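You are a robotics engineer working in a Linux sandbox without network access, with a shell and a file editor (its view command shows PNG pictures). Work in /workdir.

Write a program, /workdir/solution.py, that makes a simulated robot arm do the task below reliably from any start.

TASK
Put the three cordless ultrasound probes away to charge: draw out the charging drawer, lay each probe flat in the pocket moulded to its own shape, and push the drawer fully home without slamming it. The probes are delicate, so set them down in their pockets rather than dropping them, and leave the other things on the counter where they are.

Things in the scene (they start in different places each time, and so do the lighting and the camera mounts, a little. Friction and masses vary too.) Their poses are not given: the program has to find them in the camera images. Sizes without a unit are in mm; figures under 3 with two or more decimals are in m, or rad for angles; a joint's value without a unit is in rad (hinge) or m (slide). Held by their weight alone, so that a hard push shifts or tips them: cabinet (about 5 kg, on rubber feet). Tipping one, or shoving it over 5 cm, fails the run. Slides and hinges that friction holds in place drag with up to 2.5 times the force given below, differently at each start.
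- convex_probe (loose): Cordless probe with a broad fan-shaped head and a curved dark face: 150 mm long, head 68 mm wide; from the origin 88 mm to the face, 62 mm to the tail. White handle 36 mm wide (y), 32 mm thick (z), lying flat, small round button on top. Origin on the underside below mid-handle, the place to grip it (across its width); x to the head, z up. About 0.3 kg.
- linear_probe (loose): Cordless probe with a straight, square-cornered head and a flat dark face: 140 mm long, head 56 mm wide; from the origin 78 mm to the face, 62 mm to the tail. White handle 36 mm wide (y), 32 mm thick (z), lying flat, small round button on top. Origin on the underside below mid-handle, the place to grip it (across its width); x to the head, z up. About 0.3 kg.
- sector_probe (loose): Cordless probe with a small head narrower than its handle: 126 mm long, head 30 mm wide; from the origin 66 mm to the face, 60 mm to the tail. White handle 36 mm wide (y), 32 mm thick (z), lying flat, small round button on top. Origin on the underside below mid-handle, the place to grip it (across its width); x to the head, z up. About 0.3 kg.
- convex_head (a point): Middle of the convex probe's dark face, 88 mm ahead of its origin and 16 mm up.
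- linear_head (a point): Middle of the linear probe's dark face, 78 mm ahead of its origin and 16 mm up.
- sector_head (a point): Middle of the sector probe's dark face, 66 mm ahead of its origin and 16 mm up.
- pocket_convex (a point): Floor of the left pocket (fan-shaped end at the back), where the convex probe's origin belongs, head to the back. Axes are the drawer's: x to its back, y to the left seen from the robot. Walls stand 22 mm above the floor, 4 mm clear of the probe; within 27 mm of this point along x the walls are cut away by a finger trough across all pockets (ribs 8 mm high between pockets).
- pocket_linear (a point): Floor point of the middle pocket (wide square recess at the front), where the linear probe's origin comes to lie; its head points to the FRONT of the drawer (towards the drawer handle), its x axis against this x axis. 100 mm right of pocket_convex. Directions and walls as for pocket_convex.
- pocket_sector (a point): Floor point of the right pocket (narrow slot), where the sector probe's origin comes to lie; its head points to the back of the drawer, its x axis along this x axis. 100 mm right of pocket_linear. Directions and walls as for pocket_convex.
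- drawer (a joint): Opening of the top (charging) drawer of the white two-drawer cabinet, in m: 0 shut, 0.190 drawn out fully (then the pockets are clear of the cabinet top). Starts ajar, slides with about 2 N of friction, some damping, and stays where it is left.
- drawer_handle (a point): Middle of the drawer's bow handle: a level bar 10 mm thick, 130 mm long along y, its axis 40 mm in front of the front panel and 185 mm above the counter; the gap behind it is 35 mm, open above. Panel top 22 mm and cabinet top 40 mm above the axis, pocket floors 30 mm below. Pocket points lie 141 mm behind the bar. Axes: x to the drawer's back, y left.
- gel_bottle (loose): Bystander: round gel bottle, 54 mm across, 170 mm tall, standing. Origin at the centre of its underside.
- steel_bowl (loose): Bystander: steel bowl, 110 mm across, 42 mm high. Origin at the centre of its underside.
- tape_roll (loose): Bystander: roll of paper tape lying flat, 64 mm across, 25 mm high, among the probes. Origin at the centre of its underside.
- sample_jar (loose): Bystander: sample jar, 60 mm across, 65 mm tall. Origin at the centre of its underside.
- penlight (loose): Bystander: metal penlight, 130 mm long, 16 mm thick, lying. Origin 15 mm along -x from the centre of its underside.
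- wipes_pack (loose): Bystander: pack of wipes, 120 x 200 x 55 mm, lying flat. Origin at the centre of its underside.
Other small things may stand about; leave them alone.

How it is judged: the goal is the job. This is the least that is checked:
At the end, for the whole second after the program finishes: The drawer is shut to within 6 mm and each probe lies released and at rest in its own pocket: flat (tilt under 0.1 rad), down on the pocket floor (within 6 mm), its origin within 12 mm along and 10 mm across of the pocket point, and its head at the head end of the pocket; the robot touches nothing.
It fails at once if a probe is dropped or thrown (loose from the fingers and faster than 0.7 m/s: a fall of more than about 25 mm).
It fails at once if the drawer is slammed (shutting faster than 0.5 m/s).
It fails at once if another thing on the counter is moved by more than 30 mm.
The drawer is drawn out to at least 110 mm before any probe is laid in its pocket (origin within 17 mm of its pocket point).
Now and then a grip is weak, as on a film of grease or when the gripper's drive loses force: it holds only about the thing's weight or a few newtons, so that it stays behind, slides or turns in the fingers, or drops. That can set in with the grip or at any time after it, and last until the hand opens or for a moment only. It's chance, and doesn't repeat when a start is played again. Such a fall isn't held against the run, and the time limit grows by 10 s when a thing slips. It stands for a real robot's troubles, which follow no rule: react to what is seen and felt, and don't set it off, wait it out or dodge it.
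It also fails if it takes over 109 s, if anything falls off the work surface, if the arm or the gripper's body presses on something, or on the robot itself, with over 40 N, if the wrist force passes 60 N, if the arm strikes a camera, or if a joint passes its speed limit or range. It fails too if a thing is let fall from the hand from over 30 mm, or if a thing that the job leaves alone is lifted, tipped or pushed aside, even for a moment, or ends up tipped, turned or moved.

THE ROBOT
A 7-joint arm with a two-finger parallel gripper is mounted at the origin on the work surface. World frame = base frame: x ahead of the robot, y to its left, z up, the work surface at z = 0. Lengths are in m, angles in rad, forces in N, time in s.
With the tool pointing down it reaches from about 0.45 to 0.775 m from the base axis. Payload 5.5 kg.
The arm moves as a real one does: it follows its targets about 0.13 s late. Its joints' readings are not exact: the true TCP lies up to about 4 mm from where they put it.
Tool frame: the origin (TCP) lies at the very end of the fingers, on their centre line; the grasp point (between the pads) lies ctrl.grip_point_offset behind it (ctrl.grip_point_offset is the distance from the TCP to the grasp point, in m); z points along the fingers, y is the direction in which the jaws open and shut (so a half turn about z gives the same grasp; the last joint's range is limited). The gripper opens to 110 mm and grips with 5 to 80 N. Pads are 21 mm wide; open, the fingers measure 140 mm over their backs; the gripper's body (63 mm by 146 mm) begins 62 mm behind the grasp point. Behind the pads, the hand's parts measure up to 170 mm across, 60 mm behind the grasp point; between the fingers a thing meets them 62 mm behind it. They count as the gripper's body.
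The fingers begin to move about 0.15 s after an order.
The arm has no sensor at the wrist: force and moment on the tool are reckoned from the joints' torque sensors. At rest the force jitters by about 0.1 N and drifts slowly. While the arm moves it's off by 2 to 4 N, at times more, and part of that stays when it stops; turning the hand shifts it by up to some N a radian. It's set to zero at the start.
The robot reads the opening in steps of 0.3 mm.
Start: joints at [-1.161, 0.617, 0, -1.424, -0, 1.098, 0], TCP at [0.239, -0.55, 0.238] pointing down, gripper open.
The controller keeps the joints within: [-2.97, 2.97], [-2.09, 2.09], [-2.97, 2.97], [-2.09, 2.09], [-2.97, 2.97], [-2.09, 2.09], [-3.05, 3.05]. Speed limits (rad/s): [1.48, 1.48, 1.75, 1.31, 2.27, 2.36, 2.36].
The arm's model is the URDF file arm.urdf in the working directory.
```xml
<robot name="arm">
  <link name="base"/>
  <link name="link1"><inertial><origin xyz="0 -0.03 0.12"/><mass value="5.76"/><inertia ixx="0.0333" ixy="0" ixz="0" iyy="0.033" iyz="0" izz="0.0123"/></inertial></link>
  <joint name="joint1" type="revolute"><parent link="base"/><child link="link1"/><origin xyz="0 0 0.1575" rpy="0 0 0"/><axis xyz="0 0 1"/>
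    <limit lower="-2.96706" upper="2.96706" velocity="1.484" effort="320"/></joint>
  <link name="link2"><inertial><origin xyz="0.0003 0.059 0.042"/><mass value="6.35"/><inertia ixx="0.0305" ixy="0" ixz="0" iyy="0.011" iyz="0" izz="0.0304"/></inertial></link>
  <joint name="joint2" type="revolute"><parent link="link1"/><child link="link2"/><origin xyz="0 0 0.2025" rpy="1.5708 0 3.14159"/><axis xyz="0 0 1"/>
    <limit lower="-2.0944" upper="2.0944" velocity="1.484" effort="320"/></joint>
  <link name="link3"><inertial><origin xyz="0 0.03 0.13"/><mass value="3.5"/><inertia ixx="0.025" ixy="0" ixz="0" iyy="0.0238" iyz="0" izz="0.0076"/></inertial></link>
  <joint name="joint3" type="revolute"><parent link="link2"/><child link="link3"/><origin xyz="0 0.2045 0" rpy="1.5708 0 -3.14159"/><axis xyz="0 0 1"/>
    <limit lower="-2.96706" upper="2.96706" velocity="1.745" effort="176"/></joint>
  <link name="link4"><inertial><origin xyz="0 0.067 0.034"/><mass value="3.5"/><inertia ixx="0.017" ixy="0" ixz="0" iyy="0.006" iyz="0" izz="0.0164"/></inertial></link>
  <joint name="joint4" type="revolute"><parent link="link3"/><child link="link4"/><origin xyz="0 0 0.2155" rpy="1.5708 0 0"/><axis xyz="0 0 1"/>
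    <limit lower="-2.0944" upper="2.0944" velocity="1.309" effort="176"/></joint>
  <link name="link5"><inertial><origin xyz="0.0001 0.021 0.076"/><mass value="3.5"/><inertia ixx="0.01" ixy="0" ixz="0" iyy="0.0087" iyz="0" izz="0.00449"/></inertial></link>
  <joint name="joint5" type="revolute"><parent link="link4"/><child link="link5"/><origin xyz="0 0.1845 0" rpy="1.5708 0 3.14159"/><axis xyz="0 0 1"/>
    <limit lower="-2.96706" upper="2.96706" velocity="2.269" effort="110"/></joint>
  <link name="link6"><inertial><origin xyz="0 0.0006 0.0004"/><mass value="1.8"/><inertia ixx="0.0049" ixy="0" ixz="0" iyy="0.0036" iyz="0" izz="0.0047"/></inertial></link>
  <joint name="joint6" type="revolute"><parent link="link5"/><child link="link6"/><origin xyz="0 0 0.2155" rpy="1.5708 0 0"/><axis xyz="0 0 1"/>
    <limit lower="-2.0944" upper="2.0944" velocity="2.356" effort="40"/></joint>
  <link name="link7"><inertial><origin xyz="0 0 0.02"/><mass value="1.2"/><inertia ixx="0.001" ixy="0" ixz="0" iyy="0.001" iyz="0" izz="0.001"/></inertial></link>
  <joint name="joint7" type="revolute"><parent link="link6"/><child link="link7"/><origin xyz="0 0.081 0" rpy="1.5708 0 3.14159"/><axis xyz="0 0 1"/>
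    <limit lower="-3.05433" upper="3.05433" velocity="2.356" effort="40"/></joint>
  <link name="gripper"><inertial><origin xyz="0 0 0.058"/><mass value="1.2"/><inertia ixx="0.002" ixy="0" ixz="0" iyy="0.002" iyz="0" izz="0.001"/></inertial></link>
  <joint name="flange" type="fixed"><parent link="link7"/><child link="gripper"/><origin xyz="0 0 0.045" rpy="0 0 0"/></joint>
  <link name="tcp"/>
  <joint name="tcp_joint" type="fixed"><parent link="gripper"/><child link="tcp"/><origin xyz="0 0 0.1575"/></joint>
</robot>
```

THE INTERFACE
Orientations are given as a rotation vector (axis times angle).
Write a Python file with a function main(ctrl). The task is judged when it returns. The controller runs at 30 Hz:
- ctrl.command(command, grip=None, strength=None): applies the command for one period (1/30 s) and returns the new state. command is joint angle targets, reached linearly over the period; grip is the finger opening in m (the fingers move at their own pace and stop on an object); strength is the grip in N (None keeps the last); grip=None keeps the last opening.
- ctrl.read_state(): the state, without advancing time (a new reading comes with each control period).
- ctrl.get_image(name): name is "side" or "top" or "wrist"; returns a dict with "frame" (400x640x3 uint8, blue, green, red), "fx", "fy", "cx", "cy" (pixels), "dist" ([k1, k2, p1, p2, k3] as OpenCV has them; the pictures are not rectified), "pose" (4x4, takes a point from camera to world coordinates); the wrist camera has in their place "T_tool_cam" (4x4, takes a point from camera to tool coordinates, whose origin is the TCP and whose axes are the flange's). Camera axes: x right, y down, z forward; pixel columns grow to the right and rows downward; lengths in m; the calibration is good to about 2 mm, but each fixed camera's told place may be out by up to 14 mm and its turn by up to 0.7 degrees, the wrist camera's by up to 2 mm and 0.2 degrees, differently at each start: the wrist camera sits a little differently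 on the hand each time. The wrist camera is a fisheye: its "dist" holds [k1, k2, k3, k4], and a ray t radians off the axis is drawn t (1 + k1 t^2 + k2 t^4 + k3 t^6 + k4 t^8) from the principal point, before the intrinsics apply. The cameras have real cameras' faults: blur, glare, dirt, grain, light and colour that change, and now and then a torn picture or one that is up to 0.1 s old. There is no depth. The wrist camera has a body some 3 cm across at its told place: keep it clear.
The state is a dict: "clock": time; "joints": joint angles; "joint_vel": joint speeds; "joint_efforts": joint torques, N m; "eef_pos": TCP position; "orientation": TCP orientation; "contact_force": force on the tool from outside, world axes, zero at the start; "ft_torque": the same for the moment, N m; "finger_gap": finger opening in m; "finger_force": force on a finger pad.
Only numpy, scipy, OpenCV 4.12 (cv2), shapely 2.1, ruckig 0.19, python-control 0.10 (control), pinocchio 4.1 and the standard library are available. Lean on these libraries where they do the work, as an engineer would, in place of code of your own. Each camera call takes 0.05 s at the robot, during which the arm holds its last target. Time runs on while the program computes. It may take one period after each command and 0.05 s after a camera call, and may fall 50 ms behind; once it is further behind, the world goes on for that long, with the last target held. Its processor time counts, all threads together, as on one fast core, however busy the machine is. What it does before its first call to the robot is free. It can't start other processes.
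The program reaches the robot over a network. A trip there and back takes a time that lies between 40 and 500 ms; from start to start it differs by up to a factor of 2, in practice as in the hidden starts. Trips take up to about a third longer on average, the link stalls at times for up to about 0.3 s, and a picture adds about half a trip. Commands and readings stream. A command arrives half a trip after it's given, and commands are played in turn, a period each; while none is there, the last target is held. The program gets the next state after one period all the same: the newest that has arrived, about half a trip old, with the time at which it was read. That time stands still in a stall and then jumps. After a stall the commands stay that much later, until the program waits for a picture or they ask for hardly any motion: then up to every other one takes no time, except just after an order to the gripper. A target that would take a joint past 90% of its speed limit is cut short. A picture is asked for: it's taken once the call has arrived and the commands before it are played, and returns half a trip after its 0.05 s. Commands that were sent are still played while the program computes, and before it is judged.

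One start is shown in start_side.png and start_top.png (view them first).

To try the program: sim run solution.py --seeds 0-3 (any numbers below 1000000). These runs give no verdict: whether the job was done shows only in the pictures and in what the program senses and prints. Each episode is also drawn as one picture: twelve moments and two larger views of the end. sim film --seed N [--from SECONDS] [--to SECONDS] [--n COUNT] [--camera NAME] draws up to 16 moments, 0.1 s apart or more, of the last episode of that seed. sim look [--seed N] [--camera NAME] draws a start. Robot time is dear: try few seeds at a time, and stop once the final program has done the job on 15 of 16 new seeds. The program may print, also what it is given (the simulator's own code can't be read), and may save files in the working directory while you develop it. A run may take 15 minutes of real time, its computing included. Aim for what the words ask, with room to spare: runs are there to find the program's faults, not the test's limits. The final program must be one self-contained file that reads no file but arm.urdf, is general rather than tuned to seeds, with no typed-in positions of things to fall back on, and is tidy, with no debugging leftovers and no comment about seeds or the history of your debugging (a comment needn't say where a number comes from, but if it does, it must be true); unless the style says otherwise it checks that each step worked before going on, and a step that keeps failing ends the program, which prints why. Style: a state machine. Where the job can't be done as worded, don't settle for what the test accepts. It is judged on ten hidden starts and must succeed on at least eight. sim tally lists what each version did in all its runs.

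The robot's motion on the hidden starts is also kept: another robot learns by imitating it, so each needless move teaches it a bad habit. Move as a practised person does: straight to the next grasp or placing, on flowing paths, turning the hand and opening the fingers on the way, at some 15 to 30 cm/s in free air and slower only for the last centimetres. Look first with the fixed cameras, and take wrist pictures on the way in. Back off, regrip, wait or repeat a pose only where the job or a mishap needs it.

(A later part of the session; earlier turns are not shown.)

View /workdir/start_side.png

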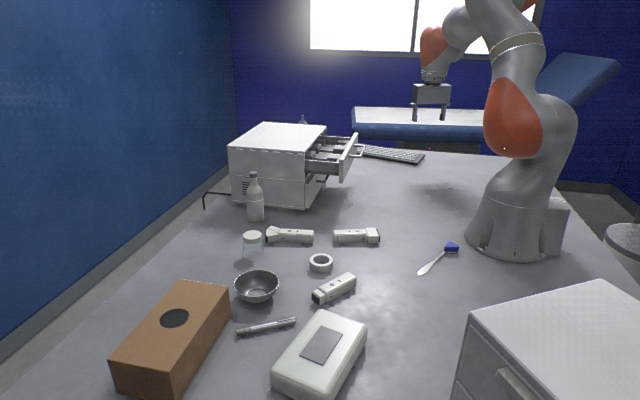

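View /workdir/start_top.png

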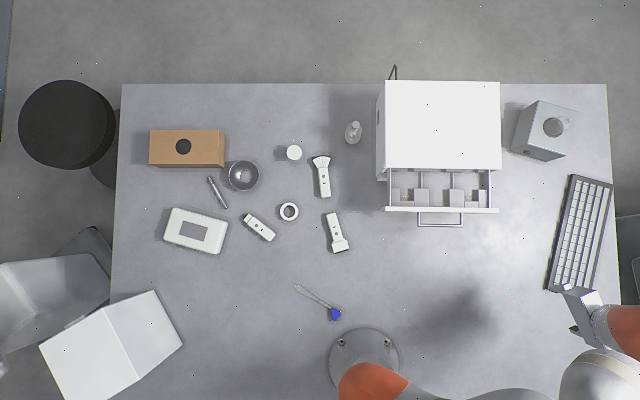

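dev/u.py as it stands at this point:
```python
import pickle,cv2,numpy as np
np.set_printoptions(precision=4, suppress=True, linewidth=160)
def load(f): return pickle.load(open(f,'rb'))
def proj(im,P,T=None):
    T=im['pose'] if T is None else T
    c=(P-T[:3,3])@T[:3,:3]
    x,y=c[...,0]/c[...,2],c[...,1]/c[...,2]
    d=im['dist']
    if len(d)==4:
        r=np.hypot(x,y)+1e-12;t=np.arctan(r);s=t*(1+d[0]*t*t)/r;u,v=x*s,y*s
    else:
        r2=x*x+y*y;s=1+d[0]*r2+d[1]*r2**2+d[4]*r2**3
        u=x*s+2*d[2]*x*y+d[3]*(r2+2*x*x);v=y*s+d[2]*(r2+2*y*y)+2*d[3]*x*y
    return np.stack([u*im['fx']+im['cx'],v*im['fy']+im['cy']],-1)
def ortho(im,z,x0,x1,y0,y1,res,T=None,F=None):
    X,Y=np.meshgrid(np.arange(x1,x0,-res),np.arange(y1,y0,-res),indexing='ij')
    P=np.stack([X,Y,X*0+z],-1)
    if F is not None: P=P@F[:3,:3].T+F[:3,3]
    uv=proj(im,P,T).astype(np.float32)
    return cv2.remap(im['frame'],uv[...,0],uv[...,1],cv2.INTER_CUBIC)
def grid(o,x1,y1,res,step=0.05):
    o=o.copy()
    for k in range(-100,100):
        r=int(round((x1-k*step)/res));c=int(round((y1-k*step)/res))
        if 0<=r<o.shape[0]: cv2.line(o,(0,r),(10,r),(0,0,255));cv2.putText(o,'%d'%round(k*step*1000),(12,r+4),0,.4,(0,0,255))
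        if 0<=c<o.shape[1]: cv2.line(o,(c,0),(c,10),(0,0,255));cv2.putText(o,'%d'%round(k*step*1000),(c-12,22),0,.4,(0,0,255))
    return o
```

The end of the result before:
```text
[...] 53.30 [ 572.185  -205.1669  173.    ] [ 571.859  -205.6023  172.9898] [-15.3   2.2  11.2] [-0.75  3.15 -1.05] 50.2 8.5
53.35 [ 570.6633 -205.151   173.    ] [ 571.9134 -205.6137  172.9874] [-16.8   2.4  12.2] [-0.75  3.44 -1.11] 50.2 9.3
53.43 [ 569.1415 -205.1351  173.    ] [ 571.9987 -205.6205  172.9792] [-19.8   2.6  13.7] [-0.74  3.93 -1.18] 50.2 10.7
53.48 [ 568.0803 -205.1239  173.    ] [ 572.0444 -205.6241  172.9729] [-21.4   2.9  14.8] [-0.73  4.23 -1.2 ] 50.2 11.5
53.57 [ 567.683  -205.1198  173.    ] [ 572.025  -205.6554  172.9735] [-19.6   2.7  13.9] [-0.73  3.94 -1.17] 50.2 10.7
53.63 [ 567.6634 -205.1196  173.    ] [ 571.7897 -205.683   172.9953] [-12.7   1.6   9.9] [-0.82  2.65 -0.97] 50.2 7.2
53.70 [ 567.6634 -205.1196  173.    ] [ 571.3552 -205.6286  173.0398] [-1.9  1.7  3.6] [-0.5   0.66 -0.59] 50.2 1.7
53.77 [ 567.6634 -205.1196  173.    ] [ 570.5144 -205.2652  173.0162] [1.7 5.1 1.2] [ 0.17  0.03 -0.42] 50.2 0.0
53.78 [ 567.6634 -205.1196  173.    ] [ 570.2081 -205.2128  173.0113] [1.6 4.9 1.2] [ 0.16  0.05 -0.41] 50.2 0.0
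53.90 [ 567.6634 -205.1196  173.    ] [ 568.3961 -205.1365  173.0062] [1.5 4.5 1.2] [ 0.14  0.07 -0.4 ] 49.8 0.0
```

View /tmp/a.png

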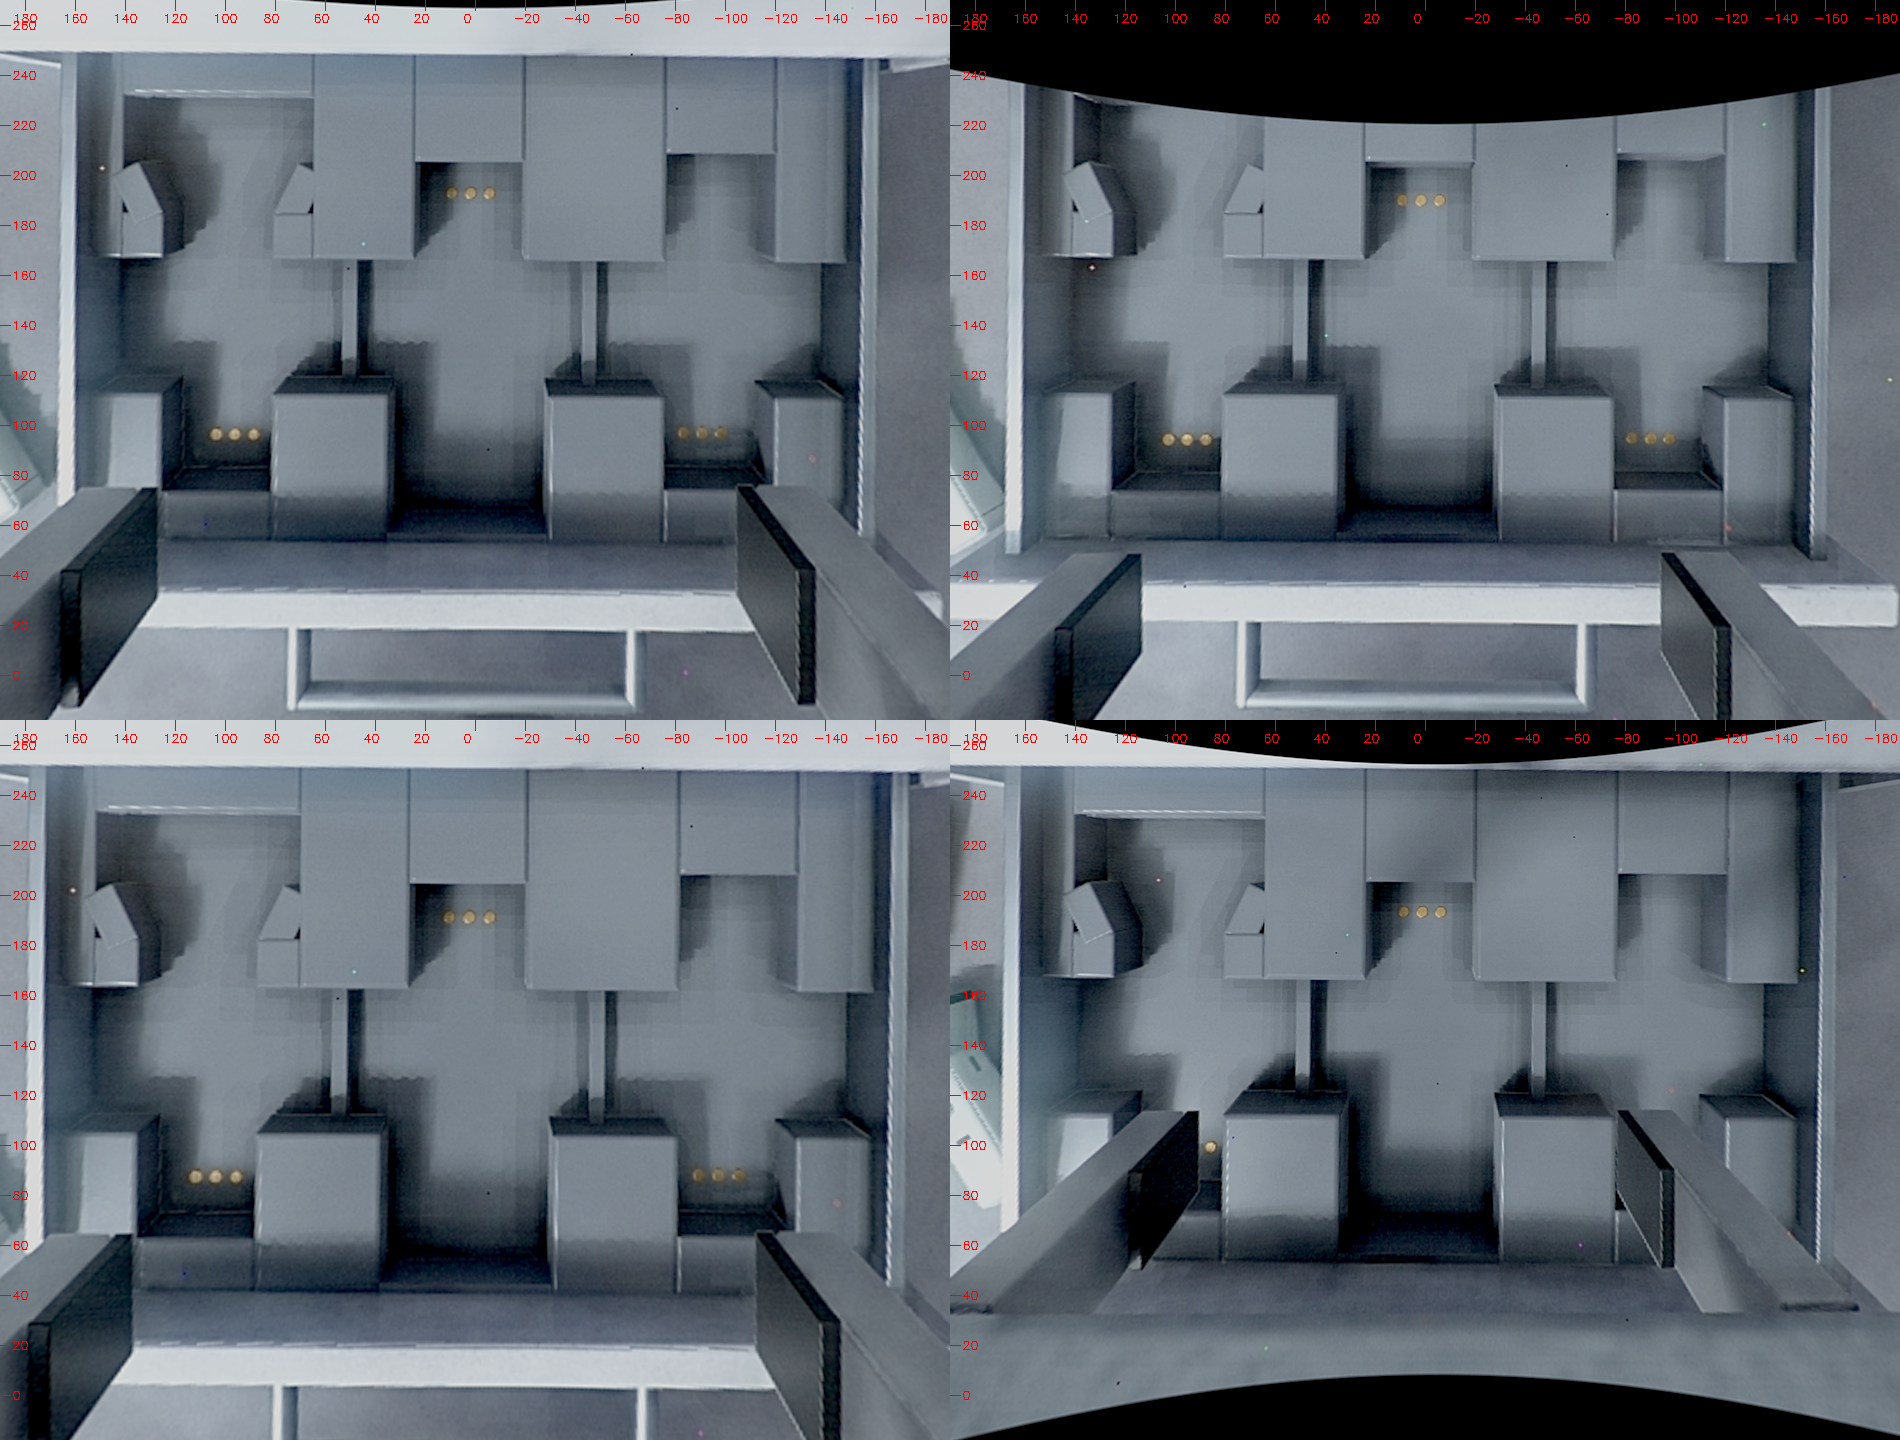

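```bash
cd /workdir/dev; python3 - <<'E'
from u import *
p,l=load('../data/ex1.pkl')
def g(o): return (255*(o/255.)**.6).astype(np.uint8)
def marks(im,guess):
    out=[]
    for gx,gy in guess:
        r=.0001;o=ortho(im,.032,gx-.009,gx+.009,gy-.009,gy+.009,r)[...,1].astype(float)
        t=(np.median(o[80:100,80:100])+np.percentile(o,85))/2
        n,lab,st,c=cv2.connectedComponentsWithStats((o<t).astype(np.uint8));k=lab[90,90]
        out.append(np.array([gx+.009-c[k][1]*r,gy+.009-c[k][0]*r]));print('area',st[k][4]*.01,np.sqrt(st[k][4]*.01/np.pi))
    return out
a=[]
for i,gs in [(3,[(.614,.168),(.5905,.172)]),(7,[(.446,.123),(.425,.111)]),(9,[(.458,.366),(.482,.370)])]:
    b,s=marks(p[i],gs);d=(b-s);print(np.linalg.norm(d));d/=np.linalg.norm(d)
    F=np.eye(4);F[:2,0]=d;F[:2,1]=[-d[1],d[0]];F[:2,3]=b-.01*d;print(F[:2,3],np.arctan2(d[1],d[0]))
    a.append(grid(g(ortho(p[i],.032,-.075,.1,-.05,.05,.0002,F=F)),.1,.05,.0002,.01)[:870,:500])
cv2.imwrite('/tmp/a.png',np.hstack(a))
E
```

View /tmp/a.png

```text
area 115.27 6.057357557582807
area 42.82 3.691886960131623
0.02416367544114986
[0.6045 0.1693] -0.16977866052007742
area 184.70000000000002 7.6675834510063305
area 43.18 3.7073738529336477
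0.02656693312581066
[0.4397 0.119 ] 0.5238578087372914
area 115.08 6.052363315435602
area 40.84 3.605520177692258
0.02414668417774016
[0.4679 0.3674] -2.978738397363946
```

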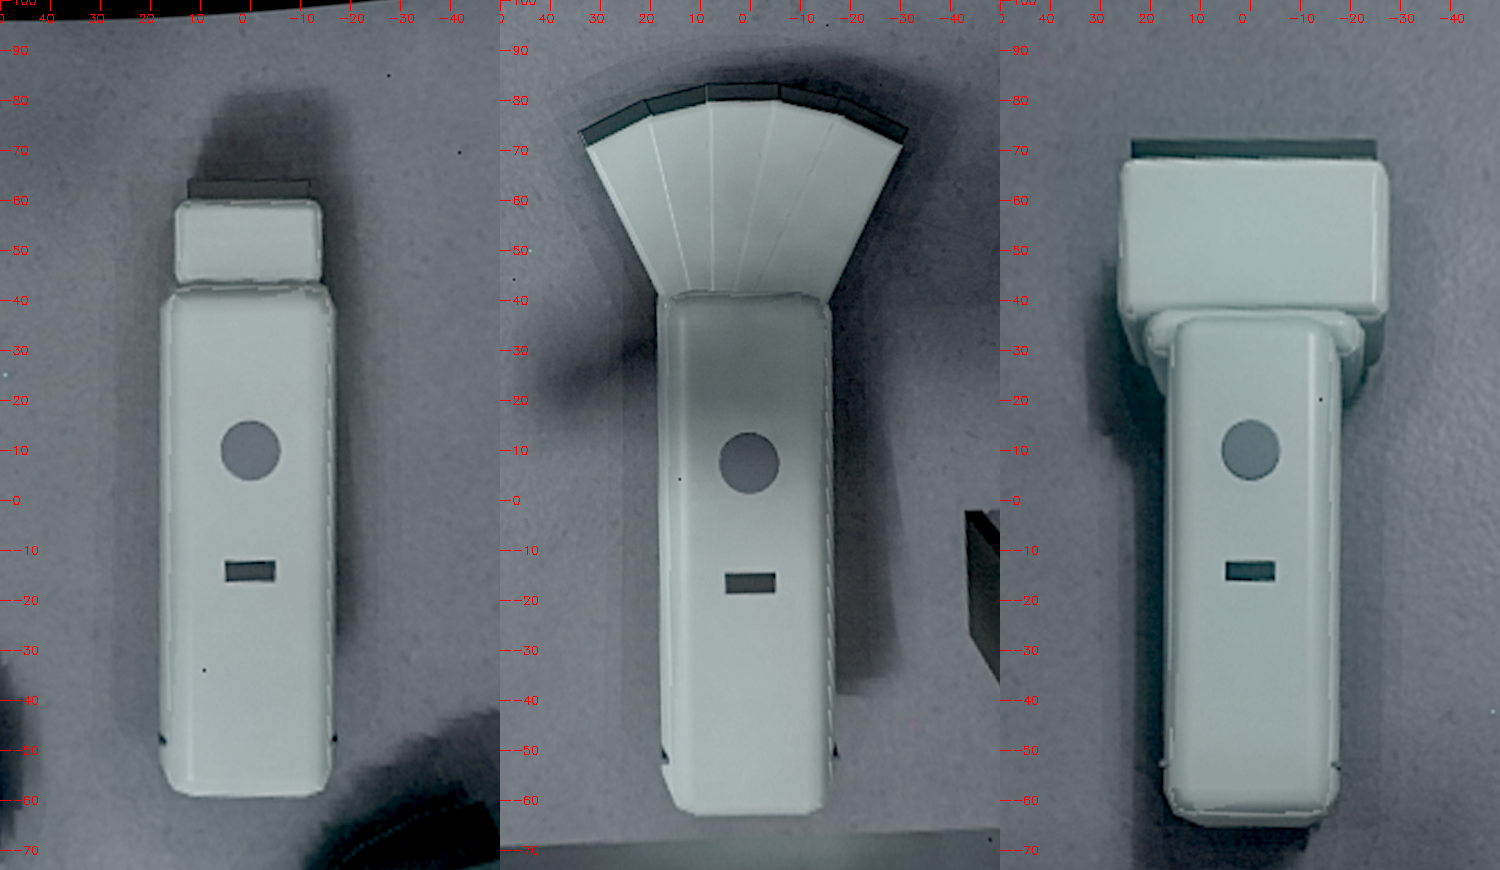

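```bash
cd /workdir; cat > dev/p1_head.py <<'E'
"""Put three cordless ultrasound probes away in their charging drawer.

A state machine (class Job) drives the arm.  The top camera finds things roughly; a wrist
picture on the way in to each grasp or placing fixes them to about a millimetre.  In both,
edge models of the things are first matched coarsely and then fitted to the picture.

A pose is [x, y, z, yaw, pitch, roll].  The hand's frame has its origin at the TCP, z up and
x towards the wrist camera.  The drawer's frame has its origin on the counter below the
middle of the handle and x to the back; a drawer pose has the opening as a seventh entry.
"""
import itertools
from dataclasses import dataclass

import cv2
import numpy as np
import pinocchio as pin
from scipy.ndimage import maximum_filter
from shapely.geometry import LineString, MultiPoint, Point

cv2.setNumThreads(1)

MM = 1e-3
DEG = np.pi / 180
PERIOD = 1 / 30
X, Y, Z, YAW, PITCH, ROLL, OPENING = range(7)

# The things.
PROBE_WIDTH = 36 * MM
PROBE_THICKNESS = 32 * MM
BAR_HEIGHT = 185 * MM
BAR_RADIUS = 5 * MM
PANEL_FRONT = 40 * MM
PANEL_BACK = 54 * MM
CABINET_DEPTH = 268 * MM
CABINET_HALF_WIDTH = 173 * MM
CABINET_HEIGHT = 225 * MM
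POCKET_X = 141 * MM
POCKET_FLOOR = 155 * MM
POCKET_RIM = 177 * MM
TROUGH_HALF_LENGTH = 27 * MM

# The hand.
TOOL_IN_HAND = np.diag([-1.0, 1.0, -1.0, 1.0])
PAD_HALF_WIDTH = 10.5 * MM
FINGER_THICKNESS = 15 * MM
FINGER_LENGTH = 74.5 * MM
BODY_HALF_DEPTH = 31.5 * MM


class Failure(Exception):
    """The job cannot go on; the message says why."""


# ---------------------------------------------------------------------------- geometry

def pose(x=0.0, y=0.0, z=0.0, yaw=0.0, pitch=0.0, roll=0.0):
    return np.array([x, y, z, yaw, pitch, roll], float)


def matrix(p):
    T = np.eye(4)
    T[:3, :3] = pin.rpy.rpyToMatrix(p[ROLL], p[PITCH], p[YAW])
    T[:3, 3] = p[:3]
    return T


def pose_of(T):
    return np.r_[T[:3, 3], pin.rpy.matrixToRpy(T[:3, :3])[::-1]]


def compose(frame, local):
    return pose_of(matrix(frame) @ matrix(local))


def relative(frame, p):
    return pose_of(np.linalg.inv(matrix(frame)) @ matrix(p))


def inverse(p):
    return relative(p, pose())


def at_height(p, z):
    return np.r_[p[:Z], z, p[YAW:OPENING]]


def transform(T, points):
    return points @ T[:3, :3].T + T[:3, 3]


def wrap(angle):
    return (angle + np.pi) % (2 * np.pi) - np.pi


def unit(vectors):
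    return vectors / (np.linalg.norm(vectors, axis=-1, keepdims=True) + 1e-12)


def box(xs, ys, zs):
    return np.array(list(itertools.product(xs, ys, zs)))


E
cat > dev/p2_vision.py <<'E'
# ---------------------------------------------------------------------------- edge models
# An edge model is a record array of points on level edges.  `normal` points from the bright
# side to the dark side.  A rounded edge is given by its centre line and its `radius`.

EDGE = np.dtype([("point", float, 3), ("normal", float, 3), ("radius", float), ("part", int)])
MARKS, HANDLE, HEAD, CABINET, PANEL, BOW, TRAY, PINS = range(8)


def line(part, corners, top, radius=0.0, step=3.0):
    """Edge points along a polyline (in mm) that has the bright side on its left."""
    rows = []
    for a, b in itertools.pairwise(np.array(corners, float)):
        count = max(1, round(np.linalg.norm(b - a) / step))
        along = unit(b - a)
        normal = np.array([along[1], -along[0], 0.0])
        for share in (np.arange(count) + 0.5) / count:
            point = np.r_[a + share * (b - a), top - radius] - radius * normal
            rows.append((point * MM, normal, radius * MM, part))
    return np.array(rows, EDGE)


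def mirrored(part, corners, top, radius=0.0, step=3.0):
    """A polyline and its mirror image about the x axis."""
    other = [(x, -y) for x, y in corners[::-1]]
    return np.r_[line(part, corners, top, radius, step), line(part, other, top, radius, step)]


def disc(part, x, y, top, radius, count, bright):
    angles = np.linspace(0, 2 * np.pi, count + 1) * (1 if bright else -1)
    reach = radius / np.cos(np.pi / count)
    return line(part, np.c_[x + reach * np.cos(angles), y + reach * np.sin(angles)], top, step=99)


def handle_edges(tail, neck):
    return np.r_[disc(MARKS, 12, 0, 32.3, 6, 16, bright=False),
                 line(MARKS, [(-14, -5), (-14, 5), (-10, 5), (-10, -5), (-14, -5)], 32, step=2.4),
                 mirrored(HANDLE, [(6 - tail, -18), (neck, -18)], 32, 6),
                 line(HANDLE, [(-tail, 12), (-tail, -12)], 32, 6)]


@dataclass(frozen=True, eq=False)
class Probe:
    name: str
    face: float
    tail: float
    head_width: float
    grip_x: float       # where it is gripped, near its centre of mass
    pocket: np.ndarray  # its pose in the drawer when put away
    edges: np.ndarray

    def corners(self):
        heights = (0, PROBE_THICKNESS)
        return np.r_[box((-self.tail, self.face), (-PROBE_WIDTH / 2, PROBE_WIDTH / 2), heights),
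                     box((self.face,), (-self.head_width / 2, self.head_width / 2), heights)]


# The farthest pocket comes first, so that nothing is carried over a probe already put away.
PROBES = (
    Probe("sector probe", 66 * MM, 60 * MM, 30 * MM, 2 * MM,
          pose(POCKET_X, -100 * MM, POCKET_FLOOR),
          np.r_[handle_edges(60, 40),
                mirrored(HEAD, [(48, -15), (60, -15)], 30, 3, step=2),
                line(HEAD, [(62, -12), (62, 12)], 30, 3, step=2)]),
    Probe("linear probe", 78 * MM, 62 * MM, 56 * MM, 6 * MM,
          pose(POCKET_X, 0, POCKET_FLOOR, np.pi),
          np.r_[handle_edges(62, 30),
                mirrored(HEAD, [(46, -28), (71, -28)], 31, 3),
                line(HEAD, [(74, -25), (74, 25)], 31, 3)]),
    Probe("convex probe", 88 * MM, 62 * MM, 68 * MM, 8 * MM,
          pose(POCKET_X, 100 * MM, POCKET_FLOOR),
          np.r_[handle_edges(62, 40),
                mirrored(HEAD, [(47, -18.3), (75.5, -32), (81.5, -19.5), (84, -6.7), (84, 0)], 31)]),
)

HANDLE_SIDES = mirrored(HANDLE, [(-42, -18), (42, -18)], 32, 6)

DRAWER_EDGES = np.r_[
    line(CABINET, [(54, 173), (54, -173), (322, -173), (322, 173), (54, 173)], 225, 2, step=8),
    line(PANEL, [(40, 168), (40, -168)], 207, 2, step=6),
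    line(PANEL, [(54, -168), (54, 168)], 207, 2, step=12),
    mirrored(PANEL, [(42, -171), (52, -171)], 207, 2, step=2),
    mirrored(TRAY, [(114, -34), (114, -76)], 177, step=4),
    mirrored(TRAY, [(80, -78), (112, -78)], 177, step=4),
    mirrored(TRAY, [(112, -32), (66, -32)], 177, step=4),
    mirrored(TRAY, [(112, -122), (80, -122)], 177, step=4),
    mirrored(TRAY, [(168, -24), (168, -60)], 177, step=4),
    mirrored(TRAY, [(205, -22), (170, -22)], 177, step=4),
    line(TRAY, [(170, -78), (209, -78)], 177, step=4),
    line(TRAY, [(209, -122), (170, -122)], 177, step=4),
    line(TRAY, [(168, -124), (168, -144)], 177, step=4),
    line(TRAY, [(207, 20), (207, -20)], 177, step=4),
    line(TRAY, [(211, -80), (211, -120)], 177, step=4),
    line(TRAY, [(233, 136), (233, 64)], 177, step=4),
    np.concatenate([disc(PINS, x, y + side, 155.5, 2.5, 6, bright=True)
                    for x, y in ((89, 100), (193, 0), (91, -100)) for side in (-8, 0, 8)]),
]


def parts(edges, *names):
    return edges[np.isin(edges["part"], names)]


def placed(edges, p):
    """World points of an edge model.  The cabinet stays behind when the drawer opens."""
    points = edges["point"]
    if len(p) > OPENING:
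        points = points + np.outer(edges["part"] == CABINET, [p[OPENING], 0, 0])
    return transform(matrix(p), points)


# ---------------------------------------------------------------------------- pictures

class View:
    """One picture, with its camera model and a mask of what is not hidden in it."""

    def __init__(self, image, camera):
        self.camera = camera
        self.focal = np.array([image["fx"], image["fy"]])
        self.centre = np.array([image["cx"], image["cy"]])
        self.dist = np.asarray(image["dist"], float)
        frame = image["frame"].astype(np.float32)
        # Weighted towards red, in which the orange contact pins stand out.
        self.grey = cv2.GaussianBlur(frame @ np.float32([0, 0.4, 0.6]), (0, 0), 0.7)
        self.clear = np.zeros(self.grey.shape, np.uint8)
        self.clear[3:-3, 3:-3] = 1

    def project(self, points):
        local = (points - self.camera[:3, 3]) @ self.camera[:3, :3]
        xy = local[..., :2] / np.maximum(local[..., 2:], 1e-3)
        r2 = np.sum(xy * xy, -1, keepdims=True) + 1e-12
        if len(self.dist) == 4:
            angle = np.arctan(np.sqrt(r2))
            xy = xy * angle * np.polyval(np.r_[self.dist[::-1], 1], angle ** 2) / np.sqrt(r2)
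        else:
            k1, k2, p1, p2, k3 = self.dist
            r2 = np.minimum(r2, 1.5)
            tangential = 2 * xy * (xy @ [p2, p1])[..., None] + r2 * [p2, p1]
            xy = xy * np.polyval([k3, k2, k1, 1], r2) + tangential
        return xy * self.focal + self.centre

    def hide(self, points):
        """Mask the convex body with these world corners."""
        chords = points[:, None, None] + np.linspace(0, 0.5, 3)[:, None] * (points - points[:, None])[:, :, None]
        hull = cv2.convexHull(self.project(chords.reshape(-1, 3)).round().astype(np.int32))
        cv2.fillConvexPoly(self.clear, hull, 0)
        cv2.polylines(self.clear, [hull], True, 0, 9)

    def hide_hand(self, hand, gap):
        T = matrix(hand)
        for side in (-1, 1):
            across = side * (gap / 2 + np.array([0, FINGER_THICKNESS]))
            self.hide(transform(T, box((-PAD_HALF_WIDTH, PAD_HALF_WIDTH), across, (0, FINGER_LENGTH))))
        rim = self.project(transform(T, box((BODY_HALF_DEPTH,), np.linspace(-0.1, 0.1, 21), (FINGER_LENGTH,))))
        below = np.r_[rim - [0, 8], rim[[-1, 0]] + [0, 200]]
        cv2.fillPoly(self.clear, [below.astype(np.int32)], 0)

    def sample(self, pixels):
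        """Brightness at the pixels, and whether each is in plain view."""
        pixels = pixels.astype(np.float32)
        return (cv2.remap(self.grey, pixels, None, cv2.INTER_LINEAR, borderMode=cv2.BORDER_REPLICATE),
                cv2.remap(self.clear, pixels, None, cv2.INTER_NEAREST) > 0)

    def slopes(self, xs, ys, z):
        """Directions in which brightness falls on a level plane, of length 1 at clear edges."""
        grid = np.stack(np.meshgrid(xs, ys, [z], indexing="ij"), -1)[:, :, 0]
        grey, clear = self.sample(self.project(grid))
        level = np.log(cv2.GaussianBlur(grey, (0, 0), 0.7) + 15)
        slope = -np.dstack([cv2.Sobel(level, -1, 0, 1), cv2.Sobel(level, -1, 1, 0)]) / 8
        size = np.linalg.norm(slope, axis=2, keepdims=True)
        floor = max(3 * float(np.median(size[clear])), 0.01) if clear.any() else 1.0
        return slope / np.hypot(size, floor) * clear[..., None]


def match(view, edges, centre, span, yaws, cell):
    """Score a level thing at all the yaws and all places within `span` (x, y) of `centre`.

    Returns the scores, indexed [yaw, x, y], and a function from such an index to the pose.
    """
    points = placed(edges, np.r_[pose(), centre[OPENING:]])
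    outline = points + edges["normal"] * edges["radius"][:, None]
    middle = (outline.max(0) + outline.min(0)) / 2 * [1, 1, 0]
    outline -= middle
    half = int(np.linalg.norm(outline[:, :2], axis=1).max() / cell) + 2
    cells = np.ceil(np.broadcast_to(span, 2) / cell).astype(int)
    anchor = transform(matrix(centre), middle)
    xs, ys = (anchor[k] + cell * np.arange(-cells[k] - half, cells[k] + half + 1) for k in (X, Y))
    heights = points[:, Z] + edges["radius"]
    layers = np.round(heights / 0.015)
    turns = [matrix(pose(yaw=yaw))[:3, :3] for yaw in yaws]
    scores = np.zeros((len(yaws), *(2 * cells + 1)), np.float32)
    for layer in np.unique(layers):
        chosen = layers == layer
        slopes = view.slopes(xs, ys, centre[Z] + heights[chosen].mean())
        for score, turn in zip(scores, turns):
            template = np.zeros((2 * half + 1, 2 * half + 1, 2), np.float32)
            spots = np.round(outline[chosen] @ turn[:2].T / cell).astype(int) + half
            np.add.at(template, tuple(spots.T), edges["normal"][chosen] @ turn[:2].T)
            score += cv2.matchTemplate(slopes, template, cv2.TM_CCORR) / len(edges)

    def pose_at(index):
        turn, i, j = index
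        origin = np.array([xs[i + half], ys[j + half], centre[Z]]) - turns[turn] @ middle
        return np.r_[pose(*origin, yaws[turn]), centre[OPENING:]]

    return scores, pose_at


def best_match(view, edges, centre, span, yaws, cell):
    scores, pose_at = match(view, edges, centre, span, yaws, cell)
    return float(scores.max()), pose_at(np.unravel_index(scores.argmax(), scores.shape))


@dataclass
class Fit:
    pose: np.ndarray
    part: np.ndarray   # for each edge point: its part,
    seen: np.ndarray   # whether it is in plain view,
    found: np.ndarray  # and whether the picture has an edge there

    def count(self, *names):
        return int(self.found[np.isin(self.part, names)].sum())

    def support(self, *names):
        """The share of these parts' visible points that the picture bears out."""
        return self.count(*names) / max(self.seen[np.isin(self.part, names)].sum(), 6)


def find_edges(view, pixels, across, reach):
    """Look along `across` for a fall in brightness near each pixel: offset, contrast, seen."""
    steps = np.arange(-reach - 1, reach + 1.1, 0.5)
    rays = pixels[:, None] + steps[:, None] * across[:, None]
    along = across[:, None, ::-1] * [1, -1]
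    grey, clear = view.sample(rays)
    grey = (grey + view.sample(rays + 1.2 * along)[0] + view.sample(rays - 1.2 * along)[0]) / 3
    fall = grey[:, :-2] - grey[:, 2:]
    contrast = fall / (grey[:, :-2] + 15)
    peaks = (fall[:, 1:-1] >= fall[:, :-2]) & (fall[:, 1:-1] > fall[:, 2:]) & clear[:, 2:-2]
    merit = peaks * contrast[:, 1:-1] * np.exp(-0.5 * (steps[2:-2] / reach) ** 2)
    rows, best = np.arange(len(pixels)), merit.argmax(1) + 1
    before, peak, after = (fall[rows, best + k] for k in (-1, 0, 1))
    shift = np.clip(0.25 * (after - before) / np.maximum(2 * peak - before - after, 1e-6), -0.25, 0.25)
    return steps[best + 1] + shift, merit.max(1), clear[:, len(steps) // 2]


def refine(view, edges, start, spread, reaches=(8, 5, 3, 2)):
    """Fit an edge model to a picture.  `spread` says how far each entry of `start` may be out."""
    p = np.array(start, float)
    spread = np.asarray(spread, float)
    free = np.flatnonzero(spread)
    for reach in reaches:
        points = placed(edges, p)
        turn = matrix(p)[:3, :3]
        along = np.cross([0, 0, 1], edges["normal"]) @ turn.T
        sight = unit(points - view.camera[:3, 3])
        outward = unit(np.cross(sight, along))
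        bulge = outward * edges["radius"][:, None]
        pixels = view.project(points + bulge)
        tangent = unit(view.project(points + bulge + MM * along) - pixels)
        across = tangent[:, ::-1] * [-1, 1]
        offset, contrast, seen = find_edges(view, pixels, across, reach)
        # Where a probe's flank faces the camera, its top edge is not its outline.
        flank = np.sum(edges["normal"] @ turn.T * sight, 1) * np.linalg.norm(
            view.project(points - [0, 0, 0.02]) - view.project(points), axis=1)
        seen &= ~(np.isin(edges["part"], (HANDLE, HEAD)) & (flank < -1.5))
        trust = seen * np.clip(contrast / 0.03, 0, 1)
        jacobian = np.stack([np.sum((view.project(placed(edges, p + 1e-5 * axis) + bulge) - pixels) * across, 1)
                             for axis in np.eye(len(p))[free]], 1) / 1e-5
        step = np.zeros(len(free))
        for scale in np.geomspace(reach / 2, reach / 4, 4):
            weight = trust / (1 + ((offset - jacobian @ step) / scale) ** 2) ** 2
            step = np.linalg.solve(jacobian.T * weight @ jacobian + np.diag(spread[free] ** -2),
                                   jacobian.T * weight @ offset + (start - p)[free] / spread[free] ** 2)
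        p[free] += step
    return Fit(p, edges["part"], seen, (trust > 0.4) & (np.abs(offset - jacobian @ step) < 1.2))


def degrees(limit, step):
    return np.arange(-limit, limit + step / 2, step) * DEG


def spread_of(xy=0.0, z=0.0, yaw=0.0, pitch=0.0, roll=0.0):
    """A spread for `refine`, from mm and degrees."""
    return np.array([xy * MM, xy * MM, z * MM, yaw * DEG, pitch * DEG, roll * DEG])


def survey_drawer(view):
    """Find the cabinet and its drawer anywhere ahead of the robot in the top picture."""
    top, panel = parts(DRAWER_EDGES, CABINET), parts(DRAWER_EDGES, PANEL)
    _, shut = best_match(view, top, np.r_[pose(0.5), 0], (0.25, 0.6), degrees(36, 3), 6 * MM)
    shut = refine(view, top, shut, np.r_[spread_of(10, 15, 3), 0], (4, 3, 2)).pose[:OPENING]
    scores, _ = match(view, panel, compose(shut, pose(-0.1)), 0.1, [shut[YAW]], 2 * MM)
    openings = np.arange(0, 0.195, 2 * MM)
    spots = 50 + np.outer(0.1 - openings, [np.cos(shut[YAW]), np.sin(shut[YAW])]) / (2 * MM)
    opening = openings[scores[0][tuple(spots.round().astype(int).T)].argmax()]
    start = np.r_[compose(shut, pose(-opening)), opening]
    fit = refine(view, np.r_[top, panel], start, np.r_[spread_of(10, 15, 3), 10 * MM], (3, 2, 2))
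    return fit.pose if min(fit.support(CABINET), fit.support(PANEL)) > 0.45 else None


def survey_probes(view, probes, centre, span, cell=3 * MM):
    """Find lying probes around `centre`: the best (score, pose) of each, no two at one place."""
    scores, pose_at = match(view, HANDLE_SIDES, centre, span, np.arange(0, 180, 10) * DEG, 4 * MM)
    best = scores.max(0)
    spots = np.argwhere(best == maximum_filter(best, 17))
    spots = spots[np.argsort(-best[tuple(spots.T)])[:8]]
    handles = [pose_at((scores[:, i, j].argmax(), i, j)) for i, j in spots]
    turns = np.r_[degrees(5, 5), degrees(5, 5) + np.pi]
    options = [[best_match(view, probe.edges, at_height(h, centre[Z]), 36 * MM, h[YAW] + turns, cell)
                for h in handles] for probe in probes]
    apart = (choice for choice in itertools.product(*options)
             if all(np.linalg.norm(a[1][:Z] - b[1][:Z]) > PROBE_WIDTH
                    for a, b in itertools.combinations(choice, 2)))
    return max(apart, key=lambda choice: sum(score for score, _ in choice), default=None)


E
cat > dev/vis.py <<'E'
exec(open('/workdir/dev/p1_head.py').read()+open('/workdir/dev/p2_vision.py').read())
from u import load
import time
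def draw(im,view,edges,fit,o=None,k=2):
    if o is None:
        o=(255*(im['frame']/255.)**.7).astype(np.uint8);o[view.clear==0]//=2
        o=cv2.resize(o,None,fx=k,fy=k,interpolation=cv2.INTER_CUBIC)
    P=placed(edges,fit.pose);al=np.cross([0,0,1],edges['normal'])@matrix(fit.pose)[:3,:3].T
    P=P+unit(np.cross(unit(P-view.camera[:3,3]),al))*edges['radius'][:,None]
    for u,s,f in zip(view.project(P),fit.seen,fit.found):
        if abs(u).max()<2000: cv2.circle(o,tuple(((u+.5)*k-.5).round().astype(int).tolist()),1,(0,255,0) if f else (0,0,255) if s else (255,100,0),-1)
    return o
def wview(im):
    v=View(im,matrix(im['cmd'])@TOOL_IN_HAND@im['T_tool_cam']);v.hide_hand(im['cmd'],im['st']['finger_gap']);return v
def fp(p): return ' '.join('%7.1f'%x for x in np.r_[p[:3]*1e3,wrap(p[3:6])/DEG,p[6:]*1e3])
E
cd dev; cat > t_top.py <<'E'
from vis import *
import sys
out=[]
for s in range(12):
    im=load('../data/s%d.pkl'%s)['top'];t=time.process_time();v=View(im,im['pose'])
    d=survey_drawer(v);t1=time.process_time()
    r=survey_probes(v,PROBES,pose(.55,0),(.27,.7));t2=time.process_time()
    e=parts(DRAWER_EDGES,CABINET,PANEL);f=refine(v,e,d,np.r_[spread_of(10,15,3),.01],(2,))
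    print(s,fp(d),'%.2f %.2f'%(f.support(CABINET),f.support(PANEL)),'t %.2f %.2f'%(t1-t,t2-t1),[round(x[0],2) for x in r])
    o=draw(im,v,e,f)
    for pr,(sc,p) in zip(PROBES,r):
        f=refine(v,pr.edges,p,spread_of(5,0,5),(2,2));draw(im,v,pr.edges,f,o)
        cv2.putText(o,pr.name[0],tuple((v.project(p[:3])*2+20).astype(int).tolist()),0,.7,(0,255,255),2)
    out.append(o[120:560,400:1060])
cv2.imwrite('/tmp/a.png',np.vstack([np.hstack(out[i:i+3]) for i in range(0,12,3)]))
E
python3 t_top.py
```

View /tmp/a.png

```text
0   489.9  -203.2    13.1   -11.8     0.0     0.0   108.0 0.99 0.99 t 0.10 0.24 [0.95, 0.96, 0.96]
1   493.6  -184.8    -0.6    -0.5     0.0     0.0    84.0 0.99 0.64 t 0.10 0.23 [0.95, 0.96, 0.97]
2   534.3  -200.6    20.9   -10.5     0.0     0.0    61.8 0.99 0.99 t 0.09 0.23 [0.94, 0.94, 0.95]
3   515.4  -237.3    20.9    -4.7     0.0     0.0    65.0 1.00 1.00 t 0.09 0.23 [0.95, 0.95, 0.95]
4   490.9  -196.6    -4.6   -11.0     0.0     0.0    96.0 1.00 0.87 t 0.10 0.23 [0.96, 0.96, 0.94]
5   527.1  -192.9     3.5    -8.8     0.0     0.0    62.8 0.99 0.99 t 0.09 0.22 [0.95, 0.97, 0.95]
6   466.6  -217.8    17.8    -6.6     0.0     0.0   119.7 1.00 1.00 t 0.09 0.23 [0.93, 0.95, 0.94]
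7   514.2  -189.4    10.5    -8.5     0.0     0.0    77.7 1.00 1.00 t 0.09 0.22 [0.94, 0.97, 0.96]
8   505.8  -223.2    14.1    -8.6     0.0     0.0    86.7 1.00 0.85 t 0.09 0.23 [0.95, 0.95, 0.94]
9   502.7  -221.7    15.3    -2.9     0.0     0.0   102.1 0.99 0.90 t 0.09 0.23 [0.84, 0.91, 0.93]
10   516.5  -212.5     1.4    -4.6     0.0     0.0    67.3 1.00 0.64 t 0.09 0.23 [0.95, 0.95, 0.96]
11   500.2  -203.7    11.6   -10.9     0.0     0.0    67.1 0.99 0.95 t 0.09 0.23 [0.93, 0.92, 0.94]
```

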